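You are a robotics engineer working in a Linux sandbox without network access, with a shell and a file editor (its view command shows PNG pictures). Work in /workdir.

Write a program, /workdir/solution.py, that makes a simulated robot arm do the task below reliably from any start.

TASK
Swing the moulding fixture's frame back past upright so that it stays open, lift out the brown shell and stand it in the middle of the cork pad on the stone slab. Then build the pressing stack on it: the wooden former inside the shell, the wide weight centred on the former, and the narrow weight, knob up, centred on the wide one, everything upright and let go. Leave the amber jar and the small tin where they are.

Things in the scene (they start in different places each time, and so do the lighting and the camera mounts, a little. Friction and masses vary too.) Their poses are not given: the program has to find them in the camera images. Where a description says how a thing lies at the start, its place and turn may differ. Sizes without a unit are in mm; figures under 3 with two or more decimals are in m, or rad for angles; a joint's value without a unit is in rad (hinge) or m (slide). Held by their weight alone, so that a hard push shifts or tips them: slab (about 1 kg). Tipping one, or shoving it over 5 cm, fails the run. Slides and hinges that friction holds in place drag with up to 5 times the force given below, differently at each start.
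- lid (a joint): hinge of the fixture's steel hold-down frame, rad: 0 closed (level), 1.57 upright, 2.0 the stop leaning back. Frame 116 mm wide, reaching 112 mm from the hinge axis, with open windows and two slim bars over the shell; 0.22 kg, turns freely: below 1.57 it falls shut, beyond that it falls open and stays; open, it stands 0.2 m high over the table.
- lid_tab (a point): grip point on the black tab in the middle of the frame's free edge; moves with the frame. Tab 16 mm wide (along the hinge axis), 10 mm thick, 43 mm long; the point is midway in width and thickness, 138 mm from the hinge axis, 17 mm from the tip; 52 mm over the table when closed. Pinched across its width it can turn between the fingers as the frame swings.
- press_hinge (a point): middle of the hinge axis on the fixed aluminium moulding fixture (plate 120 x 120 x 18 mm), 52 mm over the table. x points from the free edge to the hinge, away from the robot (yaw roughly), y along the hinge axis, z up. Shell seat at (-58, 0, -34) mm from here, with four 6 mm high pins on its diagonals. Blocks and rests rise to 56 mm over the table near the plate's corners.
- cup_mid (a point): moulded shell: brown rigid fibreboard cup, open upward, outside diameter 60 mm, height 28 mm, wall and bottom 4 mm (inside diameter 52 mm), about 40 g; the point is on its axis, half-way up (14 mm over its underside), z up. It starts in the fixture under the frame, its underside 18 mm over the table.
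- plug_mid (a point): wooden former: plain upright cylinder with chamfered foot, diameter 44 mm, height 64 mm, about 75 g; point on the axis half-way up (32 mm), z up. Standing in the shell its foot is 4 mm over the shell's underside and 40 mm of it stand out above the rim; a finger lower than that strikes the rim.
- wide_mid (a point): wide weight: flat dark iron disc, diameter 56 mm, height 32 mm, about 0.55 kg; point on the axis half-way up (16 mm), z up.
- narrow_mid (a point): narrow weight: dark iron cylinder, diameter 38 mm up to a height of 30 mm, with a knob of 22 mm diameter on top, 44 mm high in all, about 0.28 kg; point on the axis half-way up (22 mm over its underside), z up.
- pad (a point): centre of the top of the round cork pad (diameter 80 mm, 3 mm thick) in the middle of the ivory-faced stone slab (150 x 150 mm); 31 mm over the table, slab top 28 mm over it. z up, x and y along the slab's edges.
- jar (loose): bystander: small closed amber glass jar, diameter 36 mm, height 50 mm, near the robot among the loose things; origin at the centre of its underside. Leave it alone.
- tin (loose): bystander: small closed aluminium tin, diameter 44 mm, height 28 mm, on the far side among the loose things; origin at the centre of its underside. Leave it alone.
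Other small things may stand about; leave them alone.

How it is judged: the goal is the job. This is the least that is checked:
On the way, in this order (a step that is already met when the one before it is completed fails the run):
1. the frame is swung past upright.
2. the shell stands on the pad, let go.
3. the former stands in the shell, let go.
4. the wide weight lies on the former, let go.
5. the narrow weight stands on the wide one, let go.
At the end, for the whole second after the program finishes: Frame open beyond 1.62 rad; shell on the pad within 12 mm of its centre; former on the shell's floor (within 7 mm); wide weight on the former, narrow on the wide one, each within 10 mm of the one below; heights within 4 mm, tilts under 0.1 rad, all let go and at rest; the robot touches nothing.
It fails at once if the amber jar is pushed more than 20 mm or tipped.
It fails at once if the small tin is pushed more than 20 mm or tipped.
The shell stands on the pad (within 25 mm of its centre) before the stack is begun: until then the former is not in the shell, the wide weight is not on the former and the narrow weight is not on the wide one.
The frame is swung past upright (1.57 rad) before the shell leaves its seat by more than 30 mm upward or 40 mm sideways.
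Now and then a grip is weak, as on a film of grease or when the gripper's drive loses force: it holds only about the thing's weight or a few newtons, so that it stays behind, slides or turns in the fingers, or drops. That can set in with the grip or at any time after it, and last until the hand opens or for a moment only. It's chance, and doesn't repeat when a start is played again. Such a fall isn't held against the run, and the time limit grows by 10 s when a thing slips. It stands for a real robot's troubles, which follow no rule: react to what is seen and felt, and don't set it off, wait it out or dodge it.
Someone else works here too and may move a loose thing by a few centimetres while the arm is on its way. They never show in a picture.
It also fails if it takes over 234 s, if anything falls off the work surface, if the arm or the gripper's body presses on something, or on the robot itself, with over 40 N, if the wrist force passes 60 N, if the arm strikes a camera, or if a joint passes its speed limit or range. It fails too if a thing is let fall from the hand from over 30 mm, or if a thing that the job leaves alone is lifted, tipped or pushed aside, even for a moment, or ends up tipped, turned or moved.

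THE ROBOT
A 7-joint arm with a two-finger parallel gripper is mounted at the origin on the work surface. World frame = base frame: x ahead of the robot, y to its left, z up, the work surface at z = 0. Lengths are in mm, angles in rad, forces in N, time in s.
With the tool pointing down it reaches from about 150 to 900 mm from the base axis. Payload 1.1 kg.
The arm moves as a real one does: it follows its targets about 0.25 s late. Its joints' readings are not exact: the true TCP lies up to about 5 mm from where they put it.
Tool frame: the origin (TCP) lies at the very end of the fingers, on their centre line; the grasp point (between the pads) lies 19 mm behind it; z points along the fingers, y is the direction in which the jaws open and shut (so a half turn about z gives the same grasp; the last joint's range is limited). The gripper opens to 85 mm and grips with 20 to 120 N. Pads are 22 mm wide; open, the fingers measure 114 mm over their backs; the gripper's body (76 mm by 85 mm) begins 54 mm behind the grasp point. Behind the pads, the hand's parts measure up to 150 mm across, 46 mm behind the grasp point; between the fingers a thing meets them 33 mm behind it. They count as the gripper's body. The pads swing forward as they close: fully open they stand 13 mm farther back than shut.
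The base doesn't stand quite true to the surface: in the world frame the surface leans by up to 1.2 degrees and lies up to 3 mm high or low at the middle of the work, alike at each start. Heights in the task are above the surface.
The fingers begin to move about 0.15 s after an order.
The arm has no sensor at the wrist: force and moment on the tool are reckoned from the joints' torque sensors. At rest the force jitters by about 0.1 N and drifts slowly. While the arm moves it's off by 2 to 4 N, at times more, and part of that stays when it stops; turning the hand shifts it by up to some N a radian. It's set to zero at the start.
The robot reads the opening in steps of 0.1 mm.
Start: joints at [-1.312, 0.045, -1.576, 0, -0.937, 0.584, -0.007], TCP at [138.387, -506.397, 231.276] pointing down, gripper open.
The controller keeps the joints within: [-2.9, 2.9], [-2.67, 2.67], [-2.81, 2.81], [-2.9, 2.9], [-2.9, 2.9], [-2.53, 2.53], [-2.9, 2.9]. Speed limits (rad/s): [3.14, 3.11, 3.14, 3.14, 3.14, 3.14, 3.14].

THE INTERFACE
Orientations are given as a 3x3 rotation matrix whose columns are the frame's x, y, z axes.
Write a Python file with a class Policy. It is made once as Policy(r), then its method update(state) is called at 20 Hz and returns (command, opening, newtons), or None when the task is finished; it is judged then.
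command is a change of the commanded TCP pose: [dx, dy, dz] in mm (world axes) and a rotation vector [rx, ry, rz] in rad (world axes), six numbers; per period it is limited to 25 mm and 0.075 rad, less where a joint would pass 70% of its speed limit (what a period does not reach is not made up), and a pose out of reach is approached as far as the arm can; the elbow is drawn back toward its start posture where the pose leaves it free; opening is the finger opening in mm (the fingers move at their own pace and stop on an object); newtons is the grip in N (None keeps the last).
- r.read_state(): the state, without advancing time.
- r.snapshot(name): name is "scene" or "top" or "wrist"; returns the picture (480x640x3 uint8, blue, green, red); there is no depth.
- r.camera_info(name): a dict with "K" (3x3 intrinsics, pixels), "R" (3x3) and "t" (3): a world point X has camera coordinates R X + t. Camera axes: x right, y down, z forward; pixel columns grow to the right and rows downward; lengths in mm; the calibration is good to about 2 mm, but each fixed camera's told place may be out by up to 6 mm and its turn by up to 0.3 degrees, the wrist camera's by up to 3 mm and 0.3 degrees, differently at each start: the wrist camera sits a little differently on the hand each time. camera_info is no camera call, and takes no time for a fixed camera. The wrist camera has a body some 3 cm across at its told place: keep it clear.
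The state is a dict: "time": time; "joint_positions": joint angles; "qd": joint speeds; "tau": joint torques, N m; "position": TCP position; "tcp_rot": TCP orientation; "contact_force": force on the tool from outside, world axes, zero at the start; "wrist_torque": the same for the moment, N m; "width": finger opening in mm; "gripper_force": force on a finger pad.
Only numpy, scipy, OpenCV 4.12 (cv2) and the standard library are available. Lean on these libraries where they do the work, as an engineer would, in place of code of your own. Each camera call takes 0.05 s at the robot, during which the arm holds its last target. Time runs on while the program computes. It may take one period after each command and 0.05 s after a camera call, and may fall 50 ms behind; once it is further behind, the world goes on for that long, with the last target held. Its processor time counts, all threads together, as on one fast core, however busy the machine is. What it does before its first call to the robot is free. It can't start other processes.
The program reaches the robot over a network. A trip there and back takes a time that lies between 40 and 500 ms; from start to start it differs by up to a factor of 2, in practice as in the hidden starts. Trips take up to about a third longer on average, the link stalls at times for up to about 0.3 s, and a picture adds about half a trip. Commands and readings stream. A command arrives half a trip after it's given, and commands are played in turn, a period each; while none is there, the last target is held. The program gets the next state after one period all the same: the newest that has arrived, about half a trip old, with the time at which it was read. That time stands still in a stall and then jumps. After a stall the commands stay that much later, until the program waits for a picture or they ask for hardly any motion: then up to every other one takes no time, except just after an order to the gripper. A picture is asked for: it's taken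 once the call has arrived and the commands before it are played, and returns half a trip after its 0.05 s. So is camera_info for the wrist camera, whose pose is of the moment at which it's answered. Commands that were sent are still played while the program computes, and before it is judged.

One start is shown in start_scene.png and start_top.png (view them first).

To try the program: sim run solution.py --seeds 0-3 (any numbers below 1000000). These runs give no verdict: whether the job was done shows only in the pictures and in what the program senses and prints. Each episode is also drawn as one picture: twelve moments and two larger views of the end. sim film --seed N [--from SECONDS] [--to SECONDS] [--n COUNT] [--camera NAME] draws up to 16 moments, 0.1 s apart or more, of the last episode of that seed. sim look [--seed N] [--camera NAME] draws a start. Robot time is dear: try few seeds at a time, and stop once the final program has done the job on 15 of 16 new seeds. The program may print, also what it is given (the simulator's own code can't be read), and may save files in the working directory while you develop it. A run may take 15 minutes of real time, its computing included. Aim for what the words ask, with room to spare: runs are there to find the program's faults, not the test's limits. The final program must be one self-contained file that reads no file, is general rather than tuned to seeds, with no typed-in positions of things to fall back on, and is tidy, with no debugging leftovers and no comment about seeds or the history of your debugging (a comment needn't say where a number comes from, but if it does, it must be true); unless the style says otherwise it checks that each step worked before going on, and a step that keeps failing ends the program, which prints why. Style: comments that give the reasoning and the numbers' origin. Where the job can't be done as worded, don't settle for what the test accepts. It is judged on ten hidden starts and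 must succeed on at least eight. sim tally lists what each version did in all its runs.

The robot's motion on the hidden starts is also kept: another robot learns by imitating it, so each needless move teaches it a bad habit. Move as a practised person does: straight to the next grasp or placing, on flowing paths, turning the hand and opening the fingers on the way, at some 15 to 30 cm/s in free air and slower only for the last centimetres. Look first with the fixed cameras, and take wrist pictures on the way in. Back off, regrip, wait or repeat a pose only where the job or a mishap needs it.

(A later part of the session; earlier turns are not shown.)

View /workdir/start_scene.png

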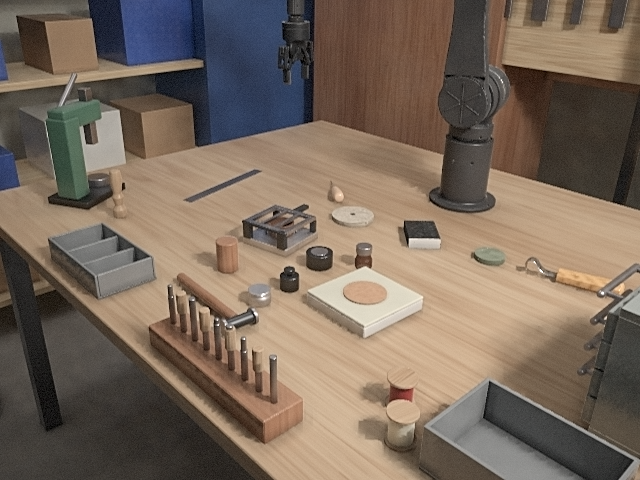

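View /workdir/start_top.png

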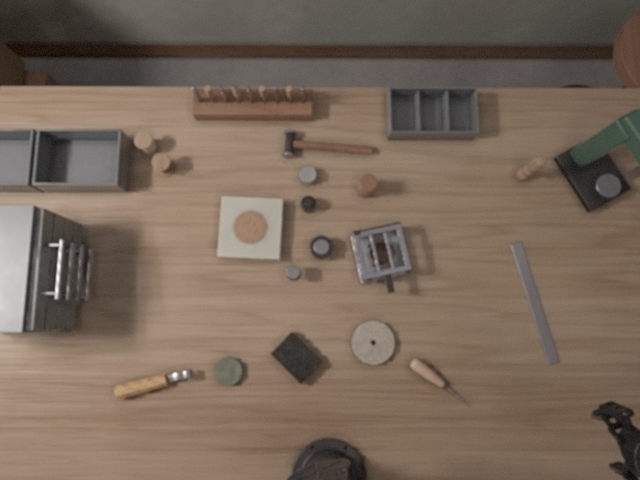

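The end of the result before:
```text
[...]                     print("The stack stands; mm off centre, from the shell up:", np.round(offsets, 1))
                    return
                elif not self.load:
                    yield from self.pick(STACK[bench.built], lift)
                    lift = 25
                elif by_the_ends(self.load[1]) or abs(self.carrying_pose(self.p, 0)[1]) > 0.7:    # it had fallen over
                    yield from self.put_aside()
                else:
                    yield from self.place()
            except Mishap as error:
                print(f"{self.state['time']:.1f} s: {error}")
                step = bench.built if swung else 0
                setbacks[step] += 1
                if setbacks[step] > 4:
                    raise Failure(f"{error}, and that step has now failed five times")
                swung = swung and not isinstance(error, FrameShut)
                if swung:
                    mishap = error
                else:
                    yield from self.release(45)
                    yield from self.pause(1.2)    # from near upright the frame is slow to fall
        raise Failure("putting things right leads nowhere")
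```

```bash
cd /workdir && sim run solution.py --seeds 100-107 2>&1 | tail -60
```

```text
seed 100: ran (27.98 s, 0.77 s of it while the program computed)
  peaks (forces smoothed over 0.04 s; joint_speed as a share of its limit): {'wrist_N': 12.6, 'joint_speed': 0.23}
  printed:
    11.9 s: the shell is not where it was
    15.5 s: the shell is not where it was
    19.2 s: the shell is not where it was
    22.9 s: the shell is not where it was
    26.5 s: the shell is not where it was
    Stopped: the shell is not where it was, and that step has now failed five times
seed 101: ran (49.05 s, 0.45 s of it while the program computed)
  peaks (forces smoothed over 0.04 s; joint_speed as a share of its limit): {'wrist_N': 12.49, 'joint_speed': 0.24}
  printed:
    The stack stands; mm off centre, from the shell up: [0.9 1.1 1.  1. ]
seed 102: stopped at 10.17 s: the force at the wrist passed 60 N (10.17 s, 0.33 s of it while the program computed)
  peaks (forces smoothed over 0.04 s; joint_speed as a share of its limit): {'wrist_N': 62.05, 'joint_speed': 0.25}
seed 103: ran (51.43 s, 0.75 s of it while the program computed)
  peaks (forces smoothed over 0.04 s; joint_speed as a share of its limit): {'wrist_N': 13.81, 'joint_speed': 0.34}; upsets: ['slab was moved 18 mm at 14.7 s']
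  printed:
    The stack stands; mm off centre, from the shell up: [1.  1.1 1.3 0.9]
seed 104: ran (53.23 s, 0.54 s of it while the program computed)
  peaks (forces smoothed over 0.04 s; joint_speed as a share of its limit): {'wrist_N': 16.73, 'joint_speed': 0.26}
  printed:
    The stack stands; mm off centre, from the shell up: [1.1 0.8 0.8 0.5]
seed 105: stopped at 11.54 s: the force at the wrist passed 60 N (11.54 s, 0.36 s of it while the program computed)
  peaks (forces smoothed over 0.04 s; joint_speed as a share of its limit): {'wrist_N': 60.76, 'joint_speed': 0.22}
seed 106: stopped at 9.34 s: the force at the wrist passed 60 N (9.34 s, 0.33 s of it while the program computed)
  peaks (forces smoothed over 0.04 s; joint_speed as a share of its limit): {'wrist_N': 63.76, 'joint_speed': 0.16}
seed 107: ran (38.84 s, 0.51 s of it while the program computed)
  peaks (forces smoothed over 0.04 s; joint_speed as a share of its limit): {'wrist_N': 20.94, 'joint_speed': 0.31}
  printed:
    28.8 s: the wide slipped out of the fingers
    Stopped: the wide cannot be found
seed 100 drawn, picture: /workdir/pics/film_57_100.png
seed 101 drawn, picture: /workdir/pics/film_57_101.png
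seed 102 drawn, picture: /workdir/pics/film_57_102.png
seed 103 drawn, picture: /workdir/pics/film_57_103.png
seed 104 drawn, picture: /workdir/pics/film_57_104.png
seed 105 drawn, picture: /workdir/pics/film_57_105.png
seed 106 drawn, picture: /workdir/pics/film_57_106.png
seed 107 drawn, picture: /workdir/pics/film_57_107.png
8 run
```

View /workdir/pics/film_57_102.png

View /workdir/pics/film_57_100.png

```bash
cd /workdir && sed -n 325,700p solution.py
```

```bash
cd /workdir && sed -n 700,965p solution.py; cat dev.py lg.py pk.py z.py
```

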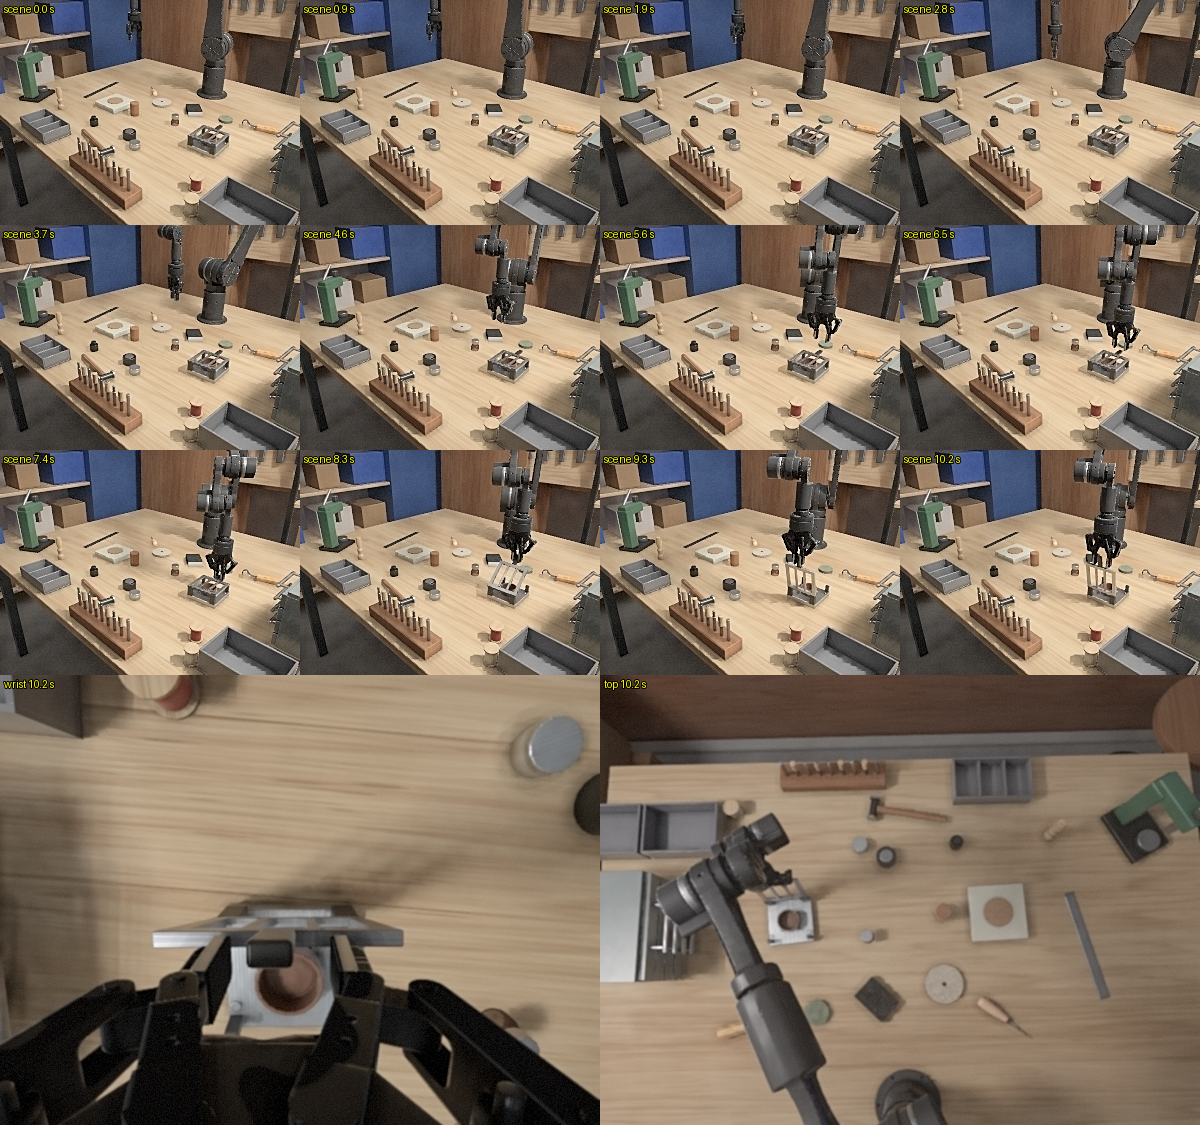

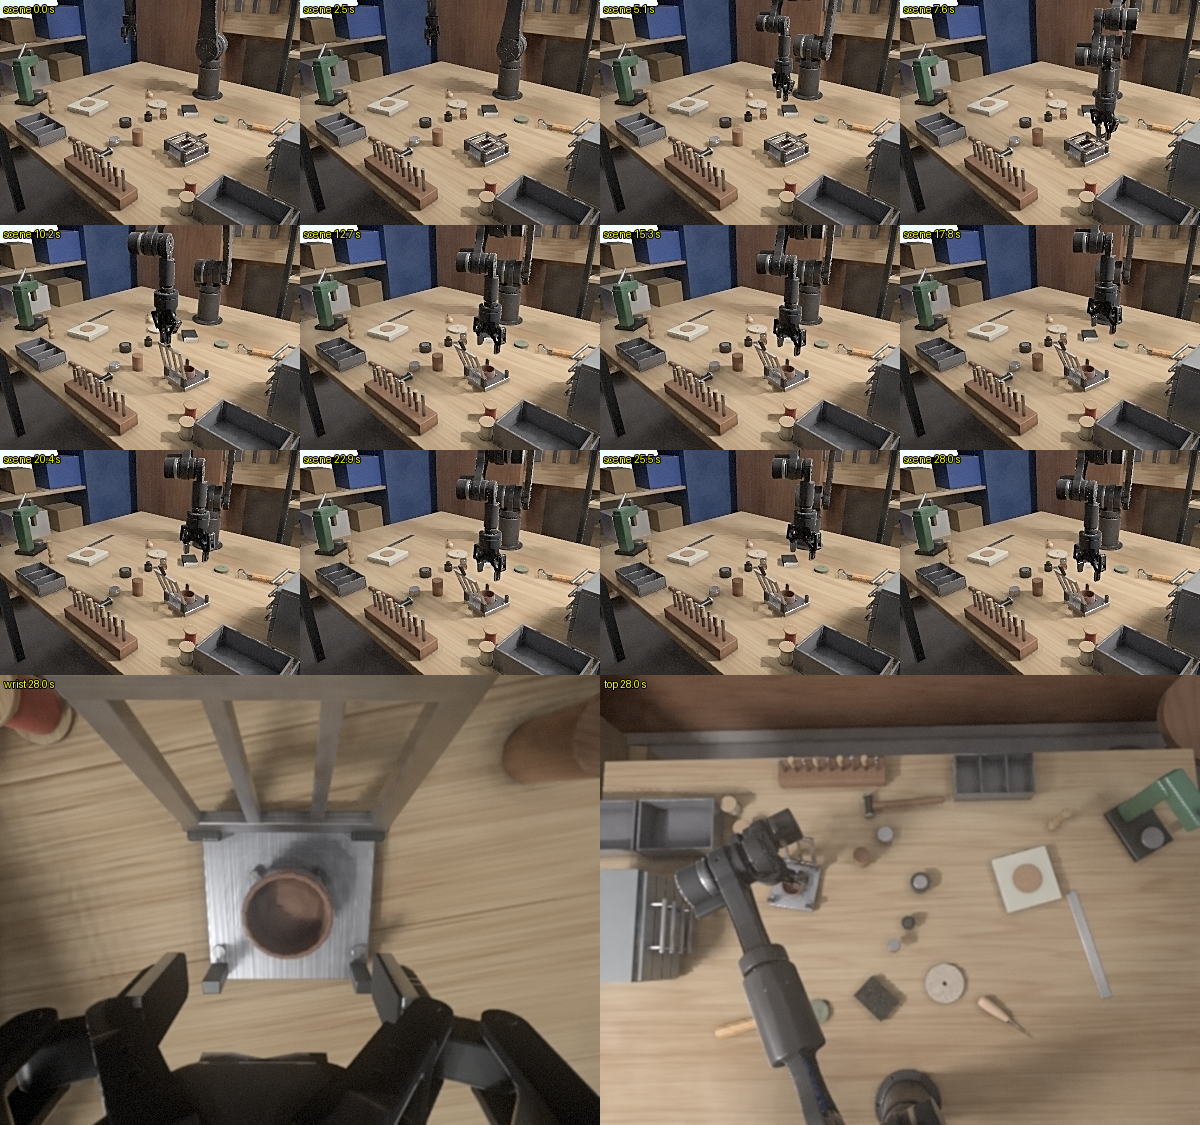

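```text
        if name == "wide" and not (lying or inverted):
            return red < 0.03 and (not wary or bright_centre)
        return name == "pad" or red < 0.04 and (not wary or light < -0.4 and not bright_centre)

    def grain(self, pose):
        """The fine pattern on the former's upper end, by angle (rows) and radius, of unit length."""
        radii = np.linspace(3, 18, 24)
        uv = self.pixels(apply(pose, np.stack([circle(r, height("former"), 120) for r in radii], 1)))
        light = self.tones[0]
        pattern = sample(light - cv2.GaussianBlur(light, (0, 0), 5), uv) * np.sqrt(radii)
        pattern -= pattern.mean()
        return pattern / np.linalg.norm(pattern)

    def scan(self, edges, pose, shifts):
        """How well the picture's edges agree with the outline at each shift of the pose."""
        _, n, _ = self.trace(edges, pose)
        wanted = np.column_stack([n[:, 0] ** 2 - n[:, 1] ** 2, 2 * n[:, 0] * n[:, 1]]).astype(np.float32)
        project = self.camera.R @ self.K.T
        q = ((apply(pose, edges[:, :3]) - self.eye) @ project).astype(np.float32)[None] \
            + (shifts @ project).astype(np.float32)[:, None]
        uv = q[..., :2] / q[..., 2:]
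        seen = sample(self.open, uv)
        agreement = np.einsum("spc,pc->sp", sample(self.direction, uv), wanted) * seen
        return agreement.sum(1) / np.maximum(seen.sum(1), 0.5 * len(edges))

    def fit(self, edges, pose, sigma, axes=np.eye(3), brightness=1):
        """Pull the outline onto the nearest edges. Returns the pose and the share of it confirmed.

        sigma is how far the pose may be trusted: three shifts and three turns along `axes`.
        """
        sigma, x, centre = np.array(sigma, float), np.zeros(6), edges[:, :3].mean(0)

        def moved(x):
            R = turn(*axes @ (x * sigma)[3:]) @ pose.R
            return Pose(apply(pose, centre) + axes @ (x * sigma)[:3] - R @ centre, R)

        for reach in (5, 3, 2):
            uv, normal, seen = self.trace(edges, moved(x))
            if seen.sum() < 15:
                return pose, 0.0
            points, uv, normal = edges[seen, :3], uv[seen], normal[seen]
            offset, contrast = self.nearest_edge(uv, normal, reach, brightness)
            found, weight = uv + offset[:, None] * normal, contrast / (contrast + 8)

            def misses(x):
                return ((self.pixels(apply(moved(x), points)) - found) * normal).sum(1)

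            x = least_squares(lambda x: np.r_[weight * np.arcsinh(misses(x) / 0.5), x], x,
                              method="lm", max_nfev=60, xtol=1e-3, ftol=1e-3).x
        # The round things are faceted, so about half a millimetre off the circle still counts.
        tolerance = max(1.0, 0.55 * self.K[0, 0] / np.linalg.norm(apply(pose, centre) - self.eye))
        return moved(x), float(np.mean((abs(misses(x)) < tolerance) & (contrast > 3.5)))

    def nearest_edge(self, uv, normal, reach, brightness):
        """Offset along each normal to the strongest edge within reach, and its contrast."""
        s = np.arange(-reach - 1.5, reach + 1.6, 0.5)
        line = uv[:, None] + s[:, None] * normal[:, None]
        tangent = (normal[:, ::-1] * [1, -1])[:, None]
        profile = sum(sample(self.colour, line + k * tangent) for k in (-1.5, 0, 1.5)) / 3 * [brightness, 1, 1]
        step, s = np.linalg.norm(profile[:, 4:] - profile[:, :-4], axis=2), s[2:-2]
        peak = (step[:, 1:-1] >= step[:, :-2]) & (step[:, 1:-1] >= step[:, 2:])
        k = 1 + np.argmax(step[:, 1:-1] * peak * np.exp(-0.5 * (s[1:-1] / reach) ** 2), axis=1)
        rows = np.arange(len(k))
        a, b, c = step[rows, k - 1], step[rows, k], step[rows, k + 1]
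        fine = np.clip(0.25 * (c - a) / np.maximum(2 * b - a - c, 1e-6), -0.5, 0.5)
        return s[k] + fine, b * peak[rows, k - 1]


def told_view(image, info):
    R = np.array(info["R"]).T
    return View(image, np.array(info["K"]), relative(TABLE, Pose(-R @ info["t"], R)))


def true_mount(image, K, told):
    """Correct the wrist camera's place on the hand by where it sees the two open fingers' ends."""
    view = View(image, K, told)
    grey = view.colour[..., 0]
    gv, gu = np.gradient(grey)
    corners = []

    def crest(values):
        k = 1 + int(np.argmax(values[1:-1]))
        a, b, c = values[k - 1:k + 2]
        return k + 0.5 * (c - a) / max(2 * b - a - c, 1e-6)

    for (u, v), inward in zip(view.pixels(FINGER_TIPS).round().astype(int), (1, -1)):
        rows = np.arange(v + 11, v + 29)
        face = np.polyfit(rows, [u - 16 + crest(inward * gu[row, u - 16:u + 17]) for row in rows], 1)
        column = int(round(np.polyval(face, v + 2) - 4.5 * inward))
        end = v - 16 + crest(-gv[v - 16:v + 17, column - 1:column + 2].mean(1))
        corners.append((np.polyval(face, end), end))

    def misses(x):
        view.eye = told.p + x
        return (view.pixels(FINGER_TIPS) - corners).ravel()

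    fit = least_squares(misses, np.zeros(3))
    plausible = abs(fit.fun).max() < 2 and np.linalg.norm(fit.x) < 7
    return Pose(told.p + fit.x, told.R) if plausible else told


def tones(image, rows=slice(None, None, 4)):
    """Lightness, redness and greyness as log ratios to the bare table, which fills most of a picture."""
    b, g, r = cv2.split(np.log(cv2.GaussianBlur(image.astype(np.float32), (0, 0), 0.8) + 6))
    return [f - np.median(f[rows, ::4]) for f in ((b + g + r) / 3, r - g, b - r)]


class Plan:
    """The tones of the top picture, laid flat at a height, 2 mm a cell."""

    XY = np.stack(np.meshgrid(np.arange(250, 910, 2.0), np.arange(-560, 560, 2.0), indexing="ij"), -1)

    def __init__(self, view, z):
        flat = sample(view.image, view.pixels(np.dstack([self.XY, np.full(self.XY.shape[:2], z)])))
        self.light, self.red, self.grey = tones(flat)

    @staticmethod
    def ring(inner, outer):
        n = outer // 2
        r = 2 * np.hypot(*np.mgrid[-n:n + 1, -n:n + 1])
        return ((r >= inner) & (r <= outer)).astype(np.uint8)

    def mean(self, f, *radii):
        kernel = self.ring(*radii)
        return cv2.filter2D(f, -1, kernel / kernel.sum())

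    def likeness(self, name):
        """Score of each cell as the thing's centre, from the colours in rings around it."""
        light, mean, ring = self.light, self.mean, self.ring
        grey = np.clip(self.grey, 0, 0.25)
        if name == "pad":        # cork amid bright ivory
            rim = mean(grey, 48, 70)
            return np.minimum(mean(np.minimum(light, 0.25), 48, 70), rim - mean(grey, 0, 34)) + rim
        if name == "fixture":    # grey metal round the dark shell
            return mean(grey, 36, 56) - mean(grey, 86, 96) + 0.1 * np.clip(-mean(light, 0, 14), 0, 1)
        if name == "former":     # redder than the table, and unlike a handle it ends all round
            red = cv2.GaussianBlur(np.clip(self.red, 0, 0.12), (0, 0), 1)
            return (cv2.erode(red, ring(0, 12)) + mean(red, 0, 20) - mean(red, 30, 38)
                    - cv2.dilate(red, ring(38, 40)) - 0.3 * np.maximum(mean(light, 0, 16), 0))
        if name == "wide":       # a dark ring round a bright centre
            return (2 * np.minimum(mean(light, 0, 14), mean(light, 33, 39))
                    - mean(light, 21, 26) - cv2.dilate(light, ring(22, 25)))
        return (mean(light, 24, 30) + cv2.erode(light, ring(26, 28))     # a small dark spot
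                - mean(light, 0, 17) - cv2.dilate(light, ring(0, 14)))

    def peaks(self, name, allowed, count=1):
        score = np.where(allowed, self.likeness(name), -np.inf)
        found = []
        for _ in range(count):
            cell = np.unravel_index(np.argmax(score), score.shape)
            found.append((score[cell], self.XY[cell]))
            score[self.distance(self.XY[cell]) < 40] = -np.inf
        return found

    def distance(self, xy):
        return np.hypot(self.XY[..., 0] - xy[0], self.XY[..., 1] - xy[1])

    def square_yaw(self, centre, half):
        """Turn, within 45 degrees, of a grey square: its corners show as a fourfold pattern."""
        around = np.vstack([circle(k * half, 0, 120)[:, :2] for k in (1.12, 1.2, 1.28)])
        cells = (centre + around - self.XY[0, 0]) / 2
        grey = sample(np.clip(self.grey, 0, 0.2), cells[None, :, ::-1])[0]
        return np.angle(-np.sum(grey * np.exp(4j * np.arctan2(around[:, 1], around[:, 0])))) / 4

    def occupied(self):
        mask = (self.grey > 0.14) | (self.red > 0.065) | (self.light < -0.8)
        return cv2.morphologyEx(mask.astype(np.uint8), cv2.MORPH_OPEN, np.ones((3, 3), np.uint8)) > 0


# ---------------------------------------------------------------------------------- the bench

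class Bench:
    """What is known of the things on the table."""

    def __init__(self, top, scene):
        low, high = Plan(top, 32), Plan(top, 54)
        x, y = np.moveaxis(Plan.XY, -1, 0)
        free = (x > 320) & (np.hypot(x, y) < 830) & (abs(y) < 440)
        unknown = high.occupied()
        self.things, self.levels = {}, []
        self.frame_swung = self.frame_seen_open = False
        self.built = 1    # how many of STACK are in place

        pad = low.peaks("pad", free)[0][1]
        self.slab = Pose(np.r_[pad, 0], turn(0, 0, low.square_yaw(pad, 75)))
        self.things["pad"] = upright([*pad, PAD_TOP])
        seat = high.peaks("fixture", free & (low.distance(pad) > 120))[0][1]
        yaw = high.square_yaw(seat, 58)
        self.hinge = Pose(np.r_[seat, HINGE_HEIGHT] - SEAT[0] * heading(yaw), turn(0, 0, yaw))
        self.things["shell"] = upright(apply(self.hinge, SEAT))
        for centre, R, half in ((pad, self.slab.R, 75), (seat, self.hinge.R, 60)):
            beyond = abs((Plan.XY - centre) @ R[:2, :2]).max(-1) - half
            free &= beyond > 12
            unknown &= beyond > 16
        tab = high.distance(apply(self.hinge, [-TAB_RADIUS, 0, 0])) < 28
        free &= ~tab
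        unknown &= ~tab

        for name in ("wide", "narrow", "former"):
            # Colour proposes a few places; the outline in both cameras chooses among them.
            options = []
            peaks = low.peaks(name, free, 3)
            for colour, xy in peaks:
                pose = upright([*xy, 0])
                shifts = lattice(span(-10, 10, 2), span(-10, 10, 2), [0])
                above = top.scan(outline(name, pose, top.eye), pose, shifts)
                aside = scene.scan(outline(name, pose, scene.eye, sides=True), pose, 2 * shifts)
                options.append((colour / abs(peaks[0][0]) + 2 * above.max() + 2 * aside.max(), pose))
            self.things[name] = max(options, key=lambda option: option[0])[1]
            away = low.distance(self.things[name].p)
            free &= away > radius(name) + 15
            unknown &= away > radius(name) + 16

        # Whatever else stands about is taken to be as tall as the jar, or, out among the racks and
        # boxes round the work area, three times that.
        xy = Plan.XY[::3, ::3][unknown[::3, ::3]]
        self.clutter = np.column_stack([xy, np.where((xy[:, 0] > 840) | (abs(xy[:, 1]) > 510), 150.0, 50.0)])

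    def shift(self, offset, names):
        """Move the named things, and the slab with its pad."""
        for name in names:
            self.things[name] = Pose(self.things[name].p + offset, self.things[name].R)
        self.slab = Pose(self.things["pad"].p - PAD_TOP * UP, self.slab.R)

    def spot(self, base):
        """Where the underside of the next thing belongs."""
        return self.things[base].p + SHAPES[base].floor * UP

    def in_place(self, name):
        pose, miss = self.things[name], self.things[name].p - self.spot(STACK[STACK.index(name) - 1])
        return lean(pose) < 0.1 and np.hypot(*miss[:2]) < 7 and abs(miss[2]) < 6

    def floor(self, p):
        """Height of whatever a thing let go over p would come to stand on."""
        for name in reversed(STACK[:self.built]):
            if np.linalg.norm((p - self.things[name].p)[:2]) < min(radius(name), 32):
                return self.spot(name)[2]
        if abs(relative(self.slab, upright(p)).p[:2]).max() < 75:
            return self.slab.p[2] + SLAB_TOP
        if abs(relative(self.hinge, upright(p)).p - SEAT)[:2].max() < 60:
            return apply(self.hinge, SEAT)[2]
        return self.table(p)

    def free_spot(self, near, name):
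        """The nearest roomy place on the table."""
        spots = lattice(span(380, 680, 10), span(-300, 300, 10), [0])
        room = cKDTree(self.obstacles([name])[:, :2]).query(spots[:, :2])[0]
        spot = spots[np.argmax(10 * np.minimum(room, 115) - np.linalg.norm(spots - near, axis=1))]
        return spot + self.table(spot) * UP

    def vacant(self, centre, name):
        """Whether the thing could lie here: within reach, and not inside anything else."""
        if not (300 < centre[0] and np.hypot(*centre[:2]) < 820 and abs(centre[1]) < 470):
            return False
        loose = [other for other in STACK[self.built:] if other != name]
        return (np.linalg.norm(self.clutter[:, :2] - centre[:2], axis=1) > 8).all() and all(
            np.linalg.norm((apply(self.things[other], height(other) / 2 * UP) - centre)[:2]) > radius(other) + 5
            for other in loose)

    def search(self, view, name, near):
        """Pose of a thing that has fallen, whichever way up, anywhere in the picture; or None."""
        light, red, _ = view.tones
        red = np.clip(red, 0, 0.12)
        tone = {"former": red, "shell": red - 0.15 * light}.get(name, np.clip(-light, 0, 1))
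        size = radius(name) * view.K[0, 0] / view.eye[2]
        tone = cv2.GaussianBlur(tone * view.open, (0, 0), size / 2) * view.open
        middle = height(name) / 2
        standing = [np.eye(3)] + [turn(np.pi, 0, 0)] * (name in ("shell", "wide"))
        lying = [turn(0, 0, yaw) @ turn(0, np.pi / 2, 0) for yaw in span(0, 6.1, 0.2)]
        floors = {0} | {round(self.floor(p)) for p in (apply(self.slab, [60, 60, 0]), apply(self.hinge, SEAT),
                                                       self.things[STACK[self.built - 1]].p)}
        shifts = lattice(span(-20, 20, 2.5), span(-20, 20, 2.5), [0])

        def best_shift(xy, z, R):
            pose = Pose(np.r_[xy, z] - middle * R[:, 2], R)
            score = view.scan(outline(name, pose, view.eye), pose, shifts)
            return score.max(), Pose(pose.p + shifts[score.argmax()], R)

        results = []
        for _ in range(8):    # colour proposes places; outline and colour together must confirm one
            pixel = cv2.minMaxLoc(tone)[3]
            cv2.circle(tone, pixel, int(1.5 * size), 0, -1)
            for z in floors:
                centre = view.point_at(pixel, z + middle)
                ground = self.floor(centre)
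                if abs(ground - z) > 6 or not self.vacant(centre, name):
                    continue
                options = sorted((best_shift(centre[:2], ground + radius(name), R) for R in lying), key=lambda o: -o[0])
                for score, pose in options[:3] + [best_shift(centre[:2], ground + middle, R) for R in standing]:
                    sigma = [3, 3, 0.15, 0.003, 0.003, swivel(pose)]
                    pose, share = view.fit(outline(name, pose, view.eye), pose, sigma)
                    if share > 0.5 and view.resembles(name, pose, True):
                        results.append((share + score - np.linalg.norm((pose.p - near)[:2]) / 1500, pose))
        results.sort(key=lambda result: -result[0])
        return results[0][1] if results and results[0][0] > 0.75 else None

    def table(self, p):
        """Height of the table near p: a plane through the heights measured so far."""
        rows = [[1 / 3, 0, 0], [0, 1 / 0.004, 0], [0, 0, 1 / 0.004]]
        rows += [[1, x - 520, y] for x, y, _ in self.levels]
        plane = np.linalg.lstsq(np.array(rows), [0, 0, 0] + [z for _, _, z in self.levels], rcond=None)[0]
        return plane[0] + plane[1] * (p[..., 0] - 520) + plane[2] * p[..., 1]

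    def obstacles(self, skip=()):
        """Points on the upper surfaces of everything but the named things."""
        frame = np.vstack([lattice(span(-112, 0, 12), span(-58, 58, 12), [4]),
                           lattice(span(-155, -112, 8), [-8, 8], [5])])
        angle = FRAME_STOP if self.frame_swung else 0
        fixture = [frame @ turn(0, angle, 0).T,
                   lattice([0], span(-60, 60, 10), [4]),
                   lattice([-118, -100, -14], [-60, -42, 42, 60], [4]),
                   lattice(span(-118, 2, 15), span(-60, 60, 15), [-34]),
                   lattice([-82, -34], [-24, 24], [-28])]
        points = [self.clutter, apply(self.hinge, np.vstack(fixture)),
                  apply(self.slab, lattice(span(-75, 75, 12), span(-75, 75, 12), [SLAB_TOP]))]
        for name in STACK[1:]:
            if name not in skip:
                points.append(apply(self.things[name], np.vstack([hull_points(name), circle(9, height(name), 6)])))
        return np.vstack(points)


# ---------------------------------------------------------------------------------- the robot

class Policy:
    """The job is written as a generator that yields one command a period."""

    def __init__(self, robot):
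        self.robot = robot
        self.state = robot.read_state()
        start = self.tool()
        self.p, self.R = start.p + START_SAG, start.R    # the commanded pose
        self.yaw, self.tilt = np.arctan2(self.R[1, 0], self.R[0, 0]), 0.0
        self.opening, self.grip = 85.0, 20.0
        self.load = None    # name of the held thing and its pose in the tool frame
        self.slid = False        # the load has been seen to shift between the pads
        self.top_grain = None    # the former's upper end as first seen
        self.ends_seen = None    # since the former last toppled: how like that each end shown has been
        self.steps = self.job()

    def update(self, state):
        self.state = state
        try:
            return next(self.steps), self.opening, self.grip
        except StopIteration:
            return None
        except Failure as reason:
            print(f"Stopped: {reason}")
            return None

    # ------------------------------------------------------------------------------ motion

    def tool(self):
        return relative(TABLE, Pose(np.array(self.state["position"]), np.array(self.state["tcp_rot"])))

    def force(self):
        return np.array(self.state["contact_force"])

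    def step(self, p, yaw, tilt):
        # The hand starts square to the base, not to the table; that small skew is eased out.
        skew = cv2.Rodrigues(self.R @ hand_rotation(self.yaw, self.tilt).T)[0].ravel()
        R = turn(*0.9 * skew) @ hand_rotation(yaw, tilt)
        command = np.r_[TABLE.R @ (p - self.p), TABLE.R @ cv2.Rodrigues(R @ self.R.T)[0].ravel()]
        self.p, self.R, self.yaw, self.tilt = np.array(p), R, yaw, tilt
        return command

    def pause(self, seconds):
        for _ in range(round(seconds / DT)):
            yield np.zeros(6)

    def still(self):
        return abs(np.array(self.state["qd"])).max() < 0.012

    def catch_up(self):
        """At rest: should a joint's speed cap have cut commands short, carry on from the true pose."""
        tool = self.tool()
        if np.linalg.norm(tool.p - self.p) > 3:
```

```text
        if np.linalg.norm(tool.p - self.p) > 3:
            self.p = tool.p
        if np.linalg.norm(cv2.Rodrigues(tool.R @ self.R.T)[0]) > 0.012:
            self.R = tool.R

    def attitudes(self, path, yaw, tilt, window):
        """Yaw and tilt along the path: the turn is spread over the window, a part of its length."""
        s = np.r_[0, np.cumsum(np.linalg.norm(np.diff(path, axis=0), axis=1) + 1e-6)]
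        u = np.clip((s / s[-1] - window[0]) / (window[1] - window[0]), 0, 1)
        u = (u + u * u * (3 - 2 * u)) / 2
        return np.column_stack([self.yaw + u * (yaw - self.yaw), self.tilt + u * (tilt - self.tilt)])

    def follow(self, path, yaw=None, tilt=None, window=(0, 1), speed=FREE_SPEED, arrive=None, watch=None):
        """Run along the path in one smooth stroke, at no more than `arrive` in the last 12 mm."""
        yaw, tilt = self.yaw if yaw is None else yaw, self.tilt if tilt is None else tilt
        poses = np.hstack([path, self.attitudes(path, yaw, tilt, window)])
        scale = np.array([1, 1, 1, TURN_LEVER, TURN_LEVER])
        s = np.r_[0, np.cumsum(np.linalg.norm(np.diff(poses, axis=0) * scale, axis=1) + 1e-6)]
        knots = span(0, max(s[-1], 1e-3), min(2.0, max(s[-1], 1e-3) / 8))
        ds = knots[1]
        even = np.column_stack([np.interp(knots, s, column) for column in poses.T])
        bend = np.linalg.norm(np.diff(even[:, :3], 2, axis=0), axis=1) / ds ** 2
        limit = np.minimum(speed, np.sqrt(1.5 * ACCELERATION / (gaussian_filter1d(np.r_[0, bend, 0], 3) + 1e-9)))
        if arrive:
            limit[knots > knots[-1] - 12] = np.minimum(limit[knots > knots[-1] - 12], arrive)
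        limit[[0, -1]] = 0
        v = np.sqrt((limit[None] ** 2 + 2 * ACCELERATION * abs(knots[:, None] - knots[None])).min(1))
        times = np.r_[0, np.cumsum(2 * ds / (v[1:] + v[:-1]))]
        ticks = np.arange(-1, np.ceil(times[-1] / DT) + 2) * DT
        track = np.column_stack([np.interp(ticks, times, column) for column in even.T])
        track = (track[:-2] + track[1:-1] + track[2:]) / 3    # takes the corners off the speed
        track = np.vstack([poses[0], track[1:], poses[-1], poses[-1]])
        for pose in track[1:-1] + LEAD * (track[2:] - track[:-2]) / (2 * DT):
            if watch:
                watch()
            yield self.step(pose[:3], *pose[3:])
        yield self.step(poses[-1, :3], yaw, tilt)

    def travel(self, goal, yaw, tilt, opening=None, lift=25):
        """Leave straight along the hand's axis, then swing to the goal on the lowest arc that is clear."""
        margin = 22
        start, back = self.p, -self.R[:, 2]
        if self.load and abs(self.tilt) > 0.7:    # a thing taken up from its side needs room to turn
            back, lift = UP, 50
        points = self.bench.obstacles(skip=self.load[:1] if self.load else ())
        corridor = cKDTree(np.linspace(start, goal, 12)[:, :2])
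        points = points[corridor.query(points[:, :2])[0] < 170]
        clear, across = start + lift * back, (goal - start) * [1, 1, 0]
        arcs = [np.vstack([np.linspace(start, clear, 6)[:-1],
                           bezier(clear, clear + rise * back, clear + 1.5 * rise * back + 0.25 * across,
                                  goal + drop * UP - 0.2 * across, goal, count=41)])
                for rise in (22 if lift else 0, 45, 75, 110, 160, 240) for drop in (10, 60, 130, 220, 340)]
        window = (min(0.5, (lift + 15) / (np.linalg.norm(across) + lift + 60)), 0.95)
        arcs.sort(key=lambda arc: np.linalg.norm(np.diff(arc, axis=0), axis=1).sum())
        best = None
        for arc in arcs:
            probes = np.r_[0:len(arc):3]
            rotations = np.array([hand_rotation(*a) for a in self.attitudes(arc, yaw, tilt, window)[probes]])
            near = points[points[:, 2] > arc[:, 2].min() - 70]
            gap = clearance(near, arc[probes], rotations, self.opening, self.load)
            # Both ends may be tight: there the gap need only grow as the hand leaves its line.
            aside = np.linalg.norm(np.cross(arc[probes] - start, back), axis=1)
            need = np.minimum(np.minimum(margin, gap[0] - 3 + 0.25 * aside), gap[-1] - 3)
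            spare = (gap - need).min()
            if best is None or spare > best[0]:
                best = spare, arc
            if spare >= 0:
                break
        if best[0] < 4 - margin:
            raise Failure("there is no clear way for the hand")

        def on_the_way():
            if opening and np.linalg.norm(self.p - start) > min(110, 0.6 * np.linalg.norm(goal - start)):
                self.opening = opening
            self.check_load()

        # A strongly tilted wrist must turn its joints much faster for the same motion.
        speed = FREE_SPEED if max(abs(tilt), abs(self.tilt)) < 0.7 else 160
        yield from self.follow(best[1], yaw, tilt, window, speed, watch=on_the_way)
        self.opening = opening or self.opening

    def descend(self, goal, yaw, tilt, axis, straight, arrive, watch):
        """Curve onto the line through the goal and run the last `straight` mm along it."""
        gate = goal + straight * axis
        lead = max((self.p - gate) @ axis, 0)
        curve = bezier(self.p, gate + 0.7 * lead * axis, gate)
        path = np.vstack([curve, np.linspace(gate, goal, 12)[1:]])
        share = 1 - straight / (straight + np.linalg.norm(self.p - gate))
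        yield from self.follow(path, yaw, tilt, (0, max(share, 0.1)), 160, arrive, watch)

    def guard(self, limit, what):
        """A watch that raises when the force on the hand has changed by more than the limit."""
        before = self.force()

        def watch():
            if np.linalg.norm(self.force() - before) > limit:
                raise Mishap(f"the hand met something {what}")
            self.check_load()
        return watch

    def holding(self):
        return self.state["width"] > girth(*self.load) - 6

    def check_load(self):
        if self.load and not self.holding():
            raise Mishap(f"the {self.load[0]} slipped out of the fingers")

    def close(self, width, grip, what):
        """Grip a thing of this width. A grip that stays weak is let go and taken once more."""
        for retry in (False, True):
            if retry:
                yield from self.release(width + 10)
                yield from self.pause(0.3)
            self.opening, self.grip = 0.0, grip
            seated, parted = 0, not retry
            for _ in range(60):
                yield np.zeros(6)
                now = self.state["width"]
                parted = parted or now > width + 4
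                if now < width - 5:
                    raise Mishap(f"the fingers closed past the {what}")
                seated = seated + 1 if parted and now < width + 3 else 0
                if seated >= 2 and self.state["gripper_force"] > 0.6 * grip:
                    return
                if seated > 14:
                    break
        raise Mishap(f"the fingers got no firm hold of the {what}")

    def release(self, opening):
        self.opening, self.load = opening, None
        yield from self.pause(0.25)    # the fingers start 0.15 s late, and the arm no sooner

    def choose_attitude(self, options, position, opening, skip, favoured=None):
        """The yaw and tilt among the options with room to spare and the least turning, and that room."""
        goals = np.array([position(*option) for option in options])
        bearing = np.arctan2(goals[0, 1], goals[0, 0])
        yaws, tilts = np.array(options).T
        yaws = bearing + (yaws - bearing + np.pi) % (2 * np.pi) - np.pi
        points = self.bench.obstacles(skip)
        points = points[(np.linalg.norm(points[:, :2] - goals[0, :2], axis=1) < 130 + 0.6 * points[:, 2])
                        & (points[:, 2] > goals[:, 2].min() - 1)]
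        gap = clearance(points, goals, np.array([hand_rotation(*o) for o in options]), opening)
        cost = 0.5 * abs(yaws - self.yaw) + 4 * abs(tilts) + (np.maximum(16 - gap, 0) / 5) ** 2
        cost += 2 * (tilts < -0.7)                   # the camera would look from very low
        cost += 100 * (abs(yaws - bearing) > 2.5)    # the last joint ends at 2.9
        if favoured is not None:
            cost += 0.7 * (1 - np.cos(yaws - favoured))
        k = np.argmin(cost)
        return yaws[k], tilts[k], gap[k]

    # ------------------------------------------------------------------------------ looking

    def look(self):
        """Wrist picture. The arm trails its targets by 0.25 s, so it is given that long to arrive."""
        yield from self.pause(0.25)
        image = self.robot.snapshot("wrist")
        self.state = self.robot.read_state()
        tool = self.tool()
        if self.still():
            self.catch_up()
        view = View(image, self.K, compose(tool, self.mount))
        view.hide(apply(tool, lattice([-30, 11], [-75, 75], [-73, -80])))    # the palm
        fingers = [apply(tool, lattice([x0, x1], [y0, y1], [front, -75]))
                   for x0, x1, y0, y1, front in hand_boxes(self.state["width"])[:4]]
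        if self.load:
            self.check_load()
            self.locate_load(view)
        for box in fingers:
            view.hide(box)
        return view

    def locate(self, view, name, reach, slack=0.2):
        """Find a thing within reach of where it is believed to be; None if it is not there.

        Its size in the picture gives its height only roughly, so that may change by little (slack).
        """
        guess = self.bench.things[name]
        shifts = lattice(span(-reach, reach, 2), span(-reach, reach, 2), [0])
        score = view.scan(outline(name, guess, view.eye), guess, shifts)
        start = Pose(guess.p + shifts[np.argmax(score * (1 - np.linalg.norm(shifts, axis=1) / 300))], guess.R)
        # The thin pad's shadow hugs its edge, so that edge is found by colour alone.
        pose, share = view.fit(outline(name, start, view.eye), start, [3, 3, slack, 0.003, 0.003, swivel(start)],
                               brightness=name != "pad")
        enough = 0.72 if np.linalg.norm(pose.p - guess.p) < 10 else 0.85
        return pose if share + score.max() > enough and view.resembles(name, pose, False) else None

    def locate_stack(self, view):
        """Follow the slab, should it have been moved, and check the top thing on it. True if that is in place."""
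        bench = self.bench
        names = STACK[:bench.built]
        shifts = lattice(span(-56, 56, 2), span(-56, 56, 2), [0])
        score = sum(view.scan(outline(name, bench.things[name], view.eye), bench.things[name], shifts)
                    * (2 if name == names[-1] else 1) for name in names)
        shift = shifts[np.argmax(score * (1 - np.linalg.norm(shifts, axis=1) / 200))]
        if np.linalg.norm(shift) > 7:
            bench.shift(shift, names)
        top = names[-1]
        pose = self.locate(view, top, 8, slack=2 if top == "pad" else 0.2)
        if pose is None:
            return False
        if top == "pad":
            bench.shift(pose.p - bench.things["pad"].p, names)
            bench.levels.append(bench.slab.p)
            return True
        # Where the hand let it go and where it is seen are about equally sure, if they agree.
        if np.linalg.norm(shift) <= 7 and np.linalg.norm(pose.p - bench.things[top].p) < 4:
            pose = upright((pose.p + bench.things[top].p) / 2)
        bench.things[top] = pose
        return bench.in_place(top)

    def wrong_end_up(self, view, pose):
        """The former's ends differ too little in shape, so its top is known again by the wood's grain."""
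        grain = view.grain(pose)
        if self.top_grain is None:
            self.top_grain = grain
        if self.ends_seen is None:
            return False
        seen = self.ends_seen
        seen.append(max(np.sum(self.top_grain * np.roll(grain, k, 0)) for k in range(len(grain))))
        # Different ends have matched by up to 0.55. In another light the same end may do no better,
        # so a poor match has the other end shown too, and the better of the two wins.
        wrong = seen[-1] < 0.6 and (len(seen) == 1 or len(seen) == 2 and seen[1] < seen[0])
        if not wrong:
            self.ends_seen = None
        return wrong

    def locate_frame(self, view, reach, swing):
        """Hinge pose that the closed frame would have, and the share of its outline that is seen."""
        edges, hinge = frame_outline(), self.bench.hinge
        shifts = lattice(span(-reach, reach, 2), span(-reach, reach, 2), [-4, 0, 4])
        options = []
        for angle in span(-swing, swing, 0.03):
            R = turn(0, 0, angle) @ hinge.R
            pose = Pose(apply(hinge, SEAT) - R @ SEAT, R)
            score = view.scan(edges, pose, shifts)
            options.append((score.max(), Pose(pose.p + shifts[score.argmax()], R)))
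        pose = max(options, key=lambda option: option[0])[1]
        return view.fit(edges, pose, [3, 3, 4, 0.003, 0.003, 0.03])

    def confirm_open(self, view):
        """The rails must show where the stop puts them (measured: over 0.2 if so, under 0 if not)."""
        hinge = self.bench.hinge
        at_stop = Pose(hinge.p, hinge.R @ turn(0, FRAME_STOP, 0))
        if view.scan(rails_outline(), at_stop, lattice(span(-3, 3, 1), span(-3, 3, 1), [0])).max() < 0.1:
            raise FrameShut("the frame has not stayed open")
        self.bench.frame_seen_open = True

    def locate_load(self, view):
        """Measure how the thing sits between the pads, which lets it slide and turn in one plane."""
        name, held = self.load
        tool = self.tool()
        pivot = apply(held, SHAPES[name].hold * UP)
        shifts = lattice(span(-8, 8, 1), [0], span(-4, 28, 2)) @ tool.R.T

        def fit(guess, sigma):
            return view.fit(outline(name, guess, view.eye, sides=True), guess, sigma, tool.R)

        pose, share = fit(compose(tool, held), [0.5, 0.5, 0.2, 0.002, 0.002, 0.002])
        if share < 0.6:
            options = []
            for angle in span(-0.7, 0.7, 0.1):
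                R = turn(0, angle, 0)
                guess = compose(tool, Pose(pivot + R @ (held.p - pivot), R @ held.R))
                score = view.scan(outline(name, guess, view.eye, sides=True), guess, shifts)
                options.append((score.max(), Pose(guess.p + shifts[score.argmax()], guess.R)))
            slipped, better = fit(max(options, key=lambda option: option[0])[1], [2, 0.5, 2, 0.003, 0.03, 0.003])
# development wrapper: the solution plus recording
import sys, os, pickle, time, glob
import numpy as np
src=open('/workdir/solution_dbg.py').read()
S=type(sys)('S'); exec(compile(src,'solution.py','exec'),S.__dict__)
np.set_printoptions(suppress=True,linewidth=200)
REC=dict(pics=[],log=[],fits=[],raw=[])
_fit=S.View.fit
def fit(v,edges,pose,*a,**k):
    r=_fit(v,edges,pose,*a,**k); uv,n,seen=v.trace(edges,r[0]); REC['fits'].append((len(REC['raw'])-1,uv[seen],r[1])); return r
S.View.fit=fit
class Rob:
    def __init__(s,r): s.r=r
    def read_state(s): return s.r.read_state()
    def camera_info(s,n): c=s.r.camera_info(n); REC.setdefault('info',{})[n]=c; return c
    def snapshot(s,n): im=s.r.snapshot(n); REC['raw'].append((n,im)); return im
class Policy(S.Policy):
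    def __init__(s,r): super().__init__(Rob(r)); import random; s.fn="/workdir/d/r%d.pkl"%(int.from_bytes(os.urandom(3),"big")%900000+100000); print("rec",s.fn)
    def look(s,*a,**k):
        v=yield from super().look(*a,**k)
        REC['pics'].append(dict(k=len(REC['raw'])-1,K=v.K,cam=tuple(v.camera),tool=tuple(s.tool()),open=v.open,w=s.state['width'],load=s.load and (s.load[0],tuple(s.load[1])),things={n:(q.p.copy(),q.R) for n,q in s.bench.things.items()},hinge=tuple(s.bench.hinge)))
        pickle.dump(REC,open(s.fn,'wb')) if 0 else 0
        return v
    def update(s,st):
        t=time.process_time()
        try: out=super().update(st)
        except Exception:
            import traceback; print(traceback.format_exc()); out=None
        REC['log'].append((st,s.p.copy(),s.yaw,s.tilt,s.opening,s.load and s.load[0],time.process_time()-t))
        if out is None:
            pickle.dump(REC,open(s.fn,'wb')); print('cpu>0.1:',[round(l[-1],2) for l in REC['log'] if l[-1]>.1])
        return out
import pickle,sys,numpy as np
np.set_printoptions(precision=1,suppress=True,linewidth=200)
R=pickle.load(open(f'd/r{sys.argv[1]}.pkl','rb'))
k=int(sys.argv[4]) if len(sys.argv)>4 else 1
for st,p,y,t,o,l,c in R['log'][::k]:
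    if float(sys.argv[2])<=st['time']<=float(sys.argv[3]): print('%.2f'%st['time'],p,'%.2f %.2f'%(y,t),st['position']-p,'F',st['contact_force'],o,'%.1f %.1f'%(st['width'],st['gripper_force']),'qd %.3f'%abs(st['qd']).max(),l)
import pickle,sys,numpy as np
np.set_printoptions(precision=1,suppress=True,linewidth=200)
for r in sys.argv[1:]:
    L=pickle.load(open(f'd/r{r}.pkl','rb'))['log']; F=np.array([np.linalg.norm(l[0]['contact_force']) for l in L]); o=[]
    for _ in range(3):
        k=F.argmax(); l=L[k]; o.append('%.1fs %s %s z%.0f w%.0f'%(l[0]['time'],l[0]['contact_force'],l[5],l[1][2],l[0]['width'])); F[max(k-30,0):k+30]=0
    print(r,' | '.join(o))
import pickle,sys,cv2,numpy as np
I=[]
for a in sys.argv[1:]:
    r,i=map(int,a.split(':')[:2]); R=pickle.load(open(f'd/r{r}.pkl','rb')); k=R['pics'][i]['k']
    F=[f for f in R['fits'] if f[0]==k]; F=F[int(a.split(':')[2])] if a.count(':')>1 else F[-1]
    c=(F[1].min(0)+F[1].max(0))/2; h=np.ptp(F[1],axis=0).max()/2+18; s=300/h
    M=np.array([[s,0,300-s*c[0]],[0,s,300-s*c[1]]]); im=cv2.warpAffine(R['raw'][k][1],M,(600,600),flags=cv2.INTER_CUBIC)
    im=(255*(im/255.)**.75).astype('u1')
    for u in F[1]: cv2.circle(im,tuple((M@[*u,1]).round().astype(int).tolist()),1,(0,255,0),-1)
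    cv2.putText(im,a+' %.2f'%F[2],(5,20),0,.7,(0,255,255),2); I.append(im)
while len(I)%3: I.append(0*I[0])
cv2.imwrite('w.png',np.vstack([np.hstack(I[i:i+3]) for i in range(0,len(I),3)]))
```

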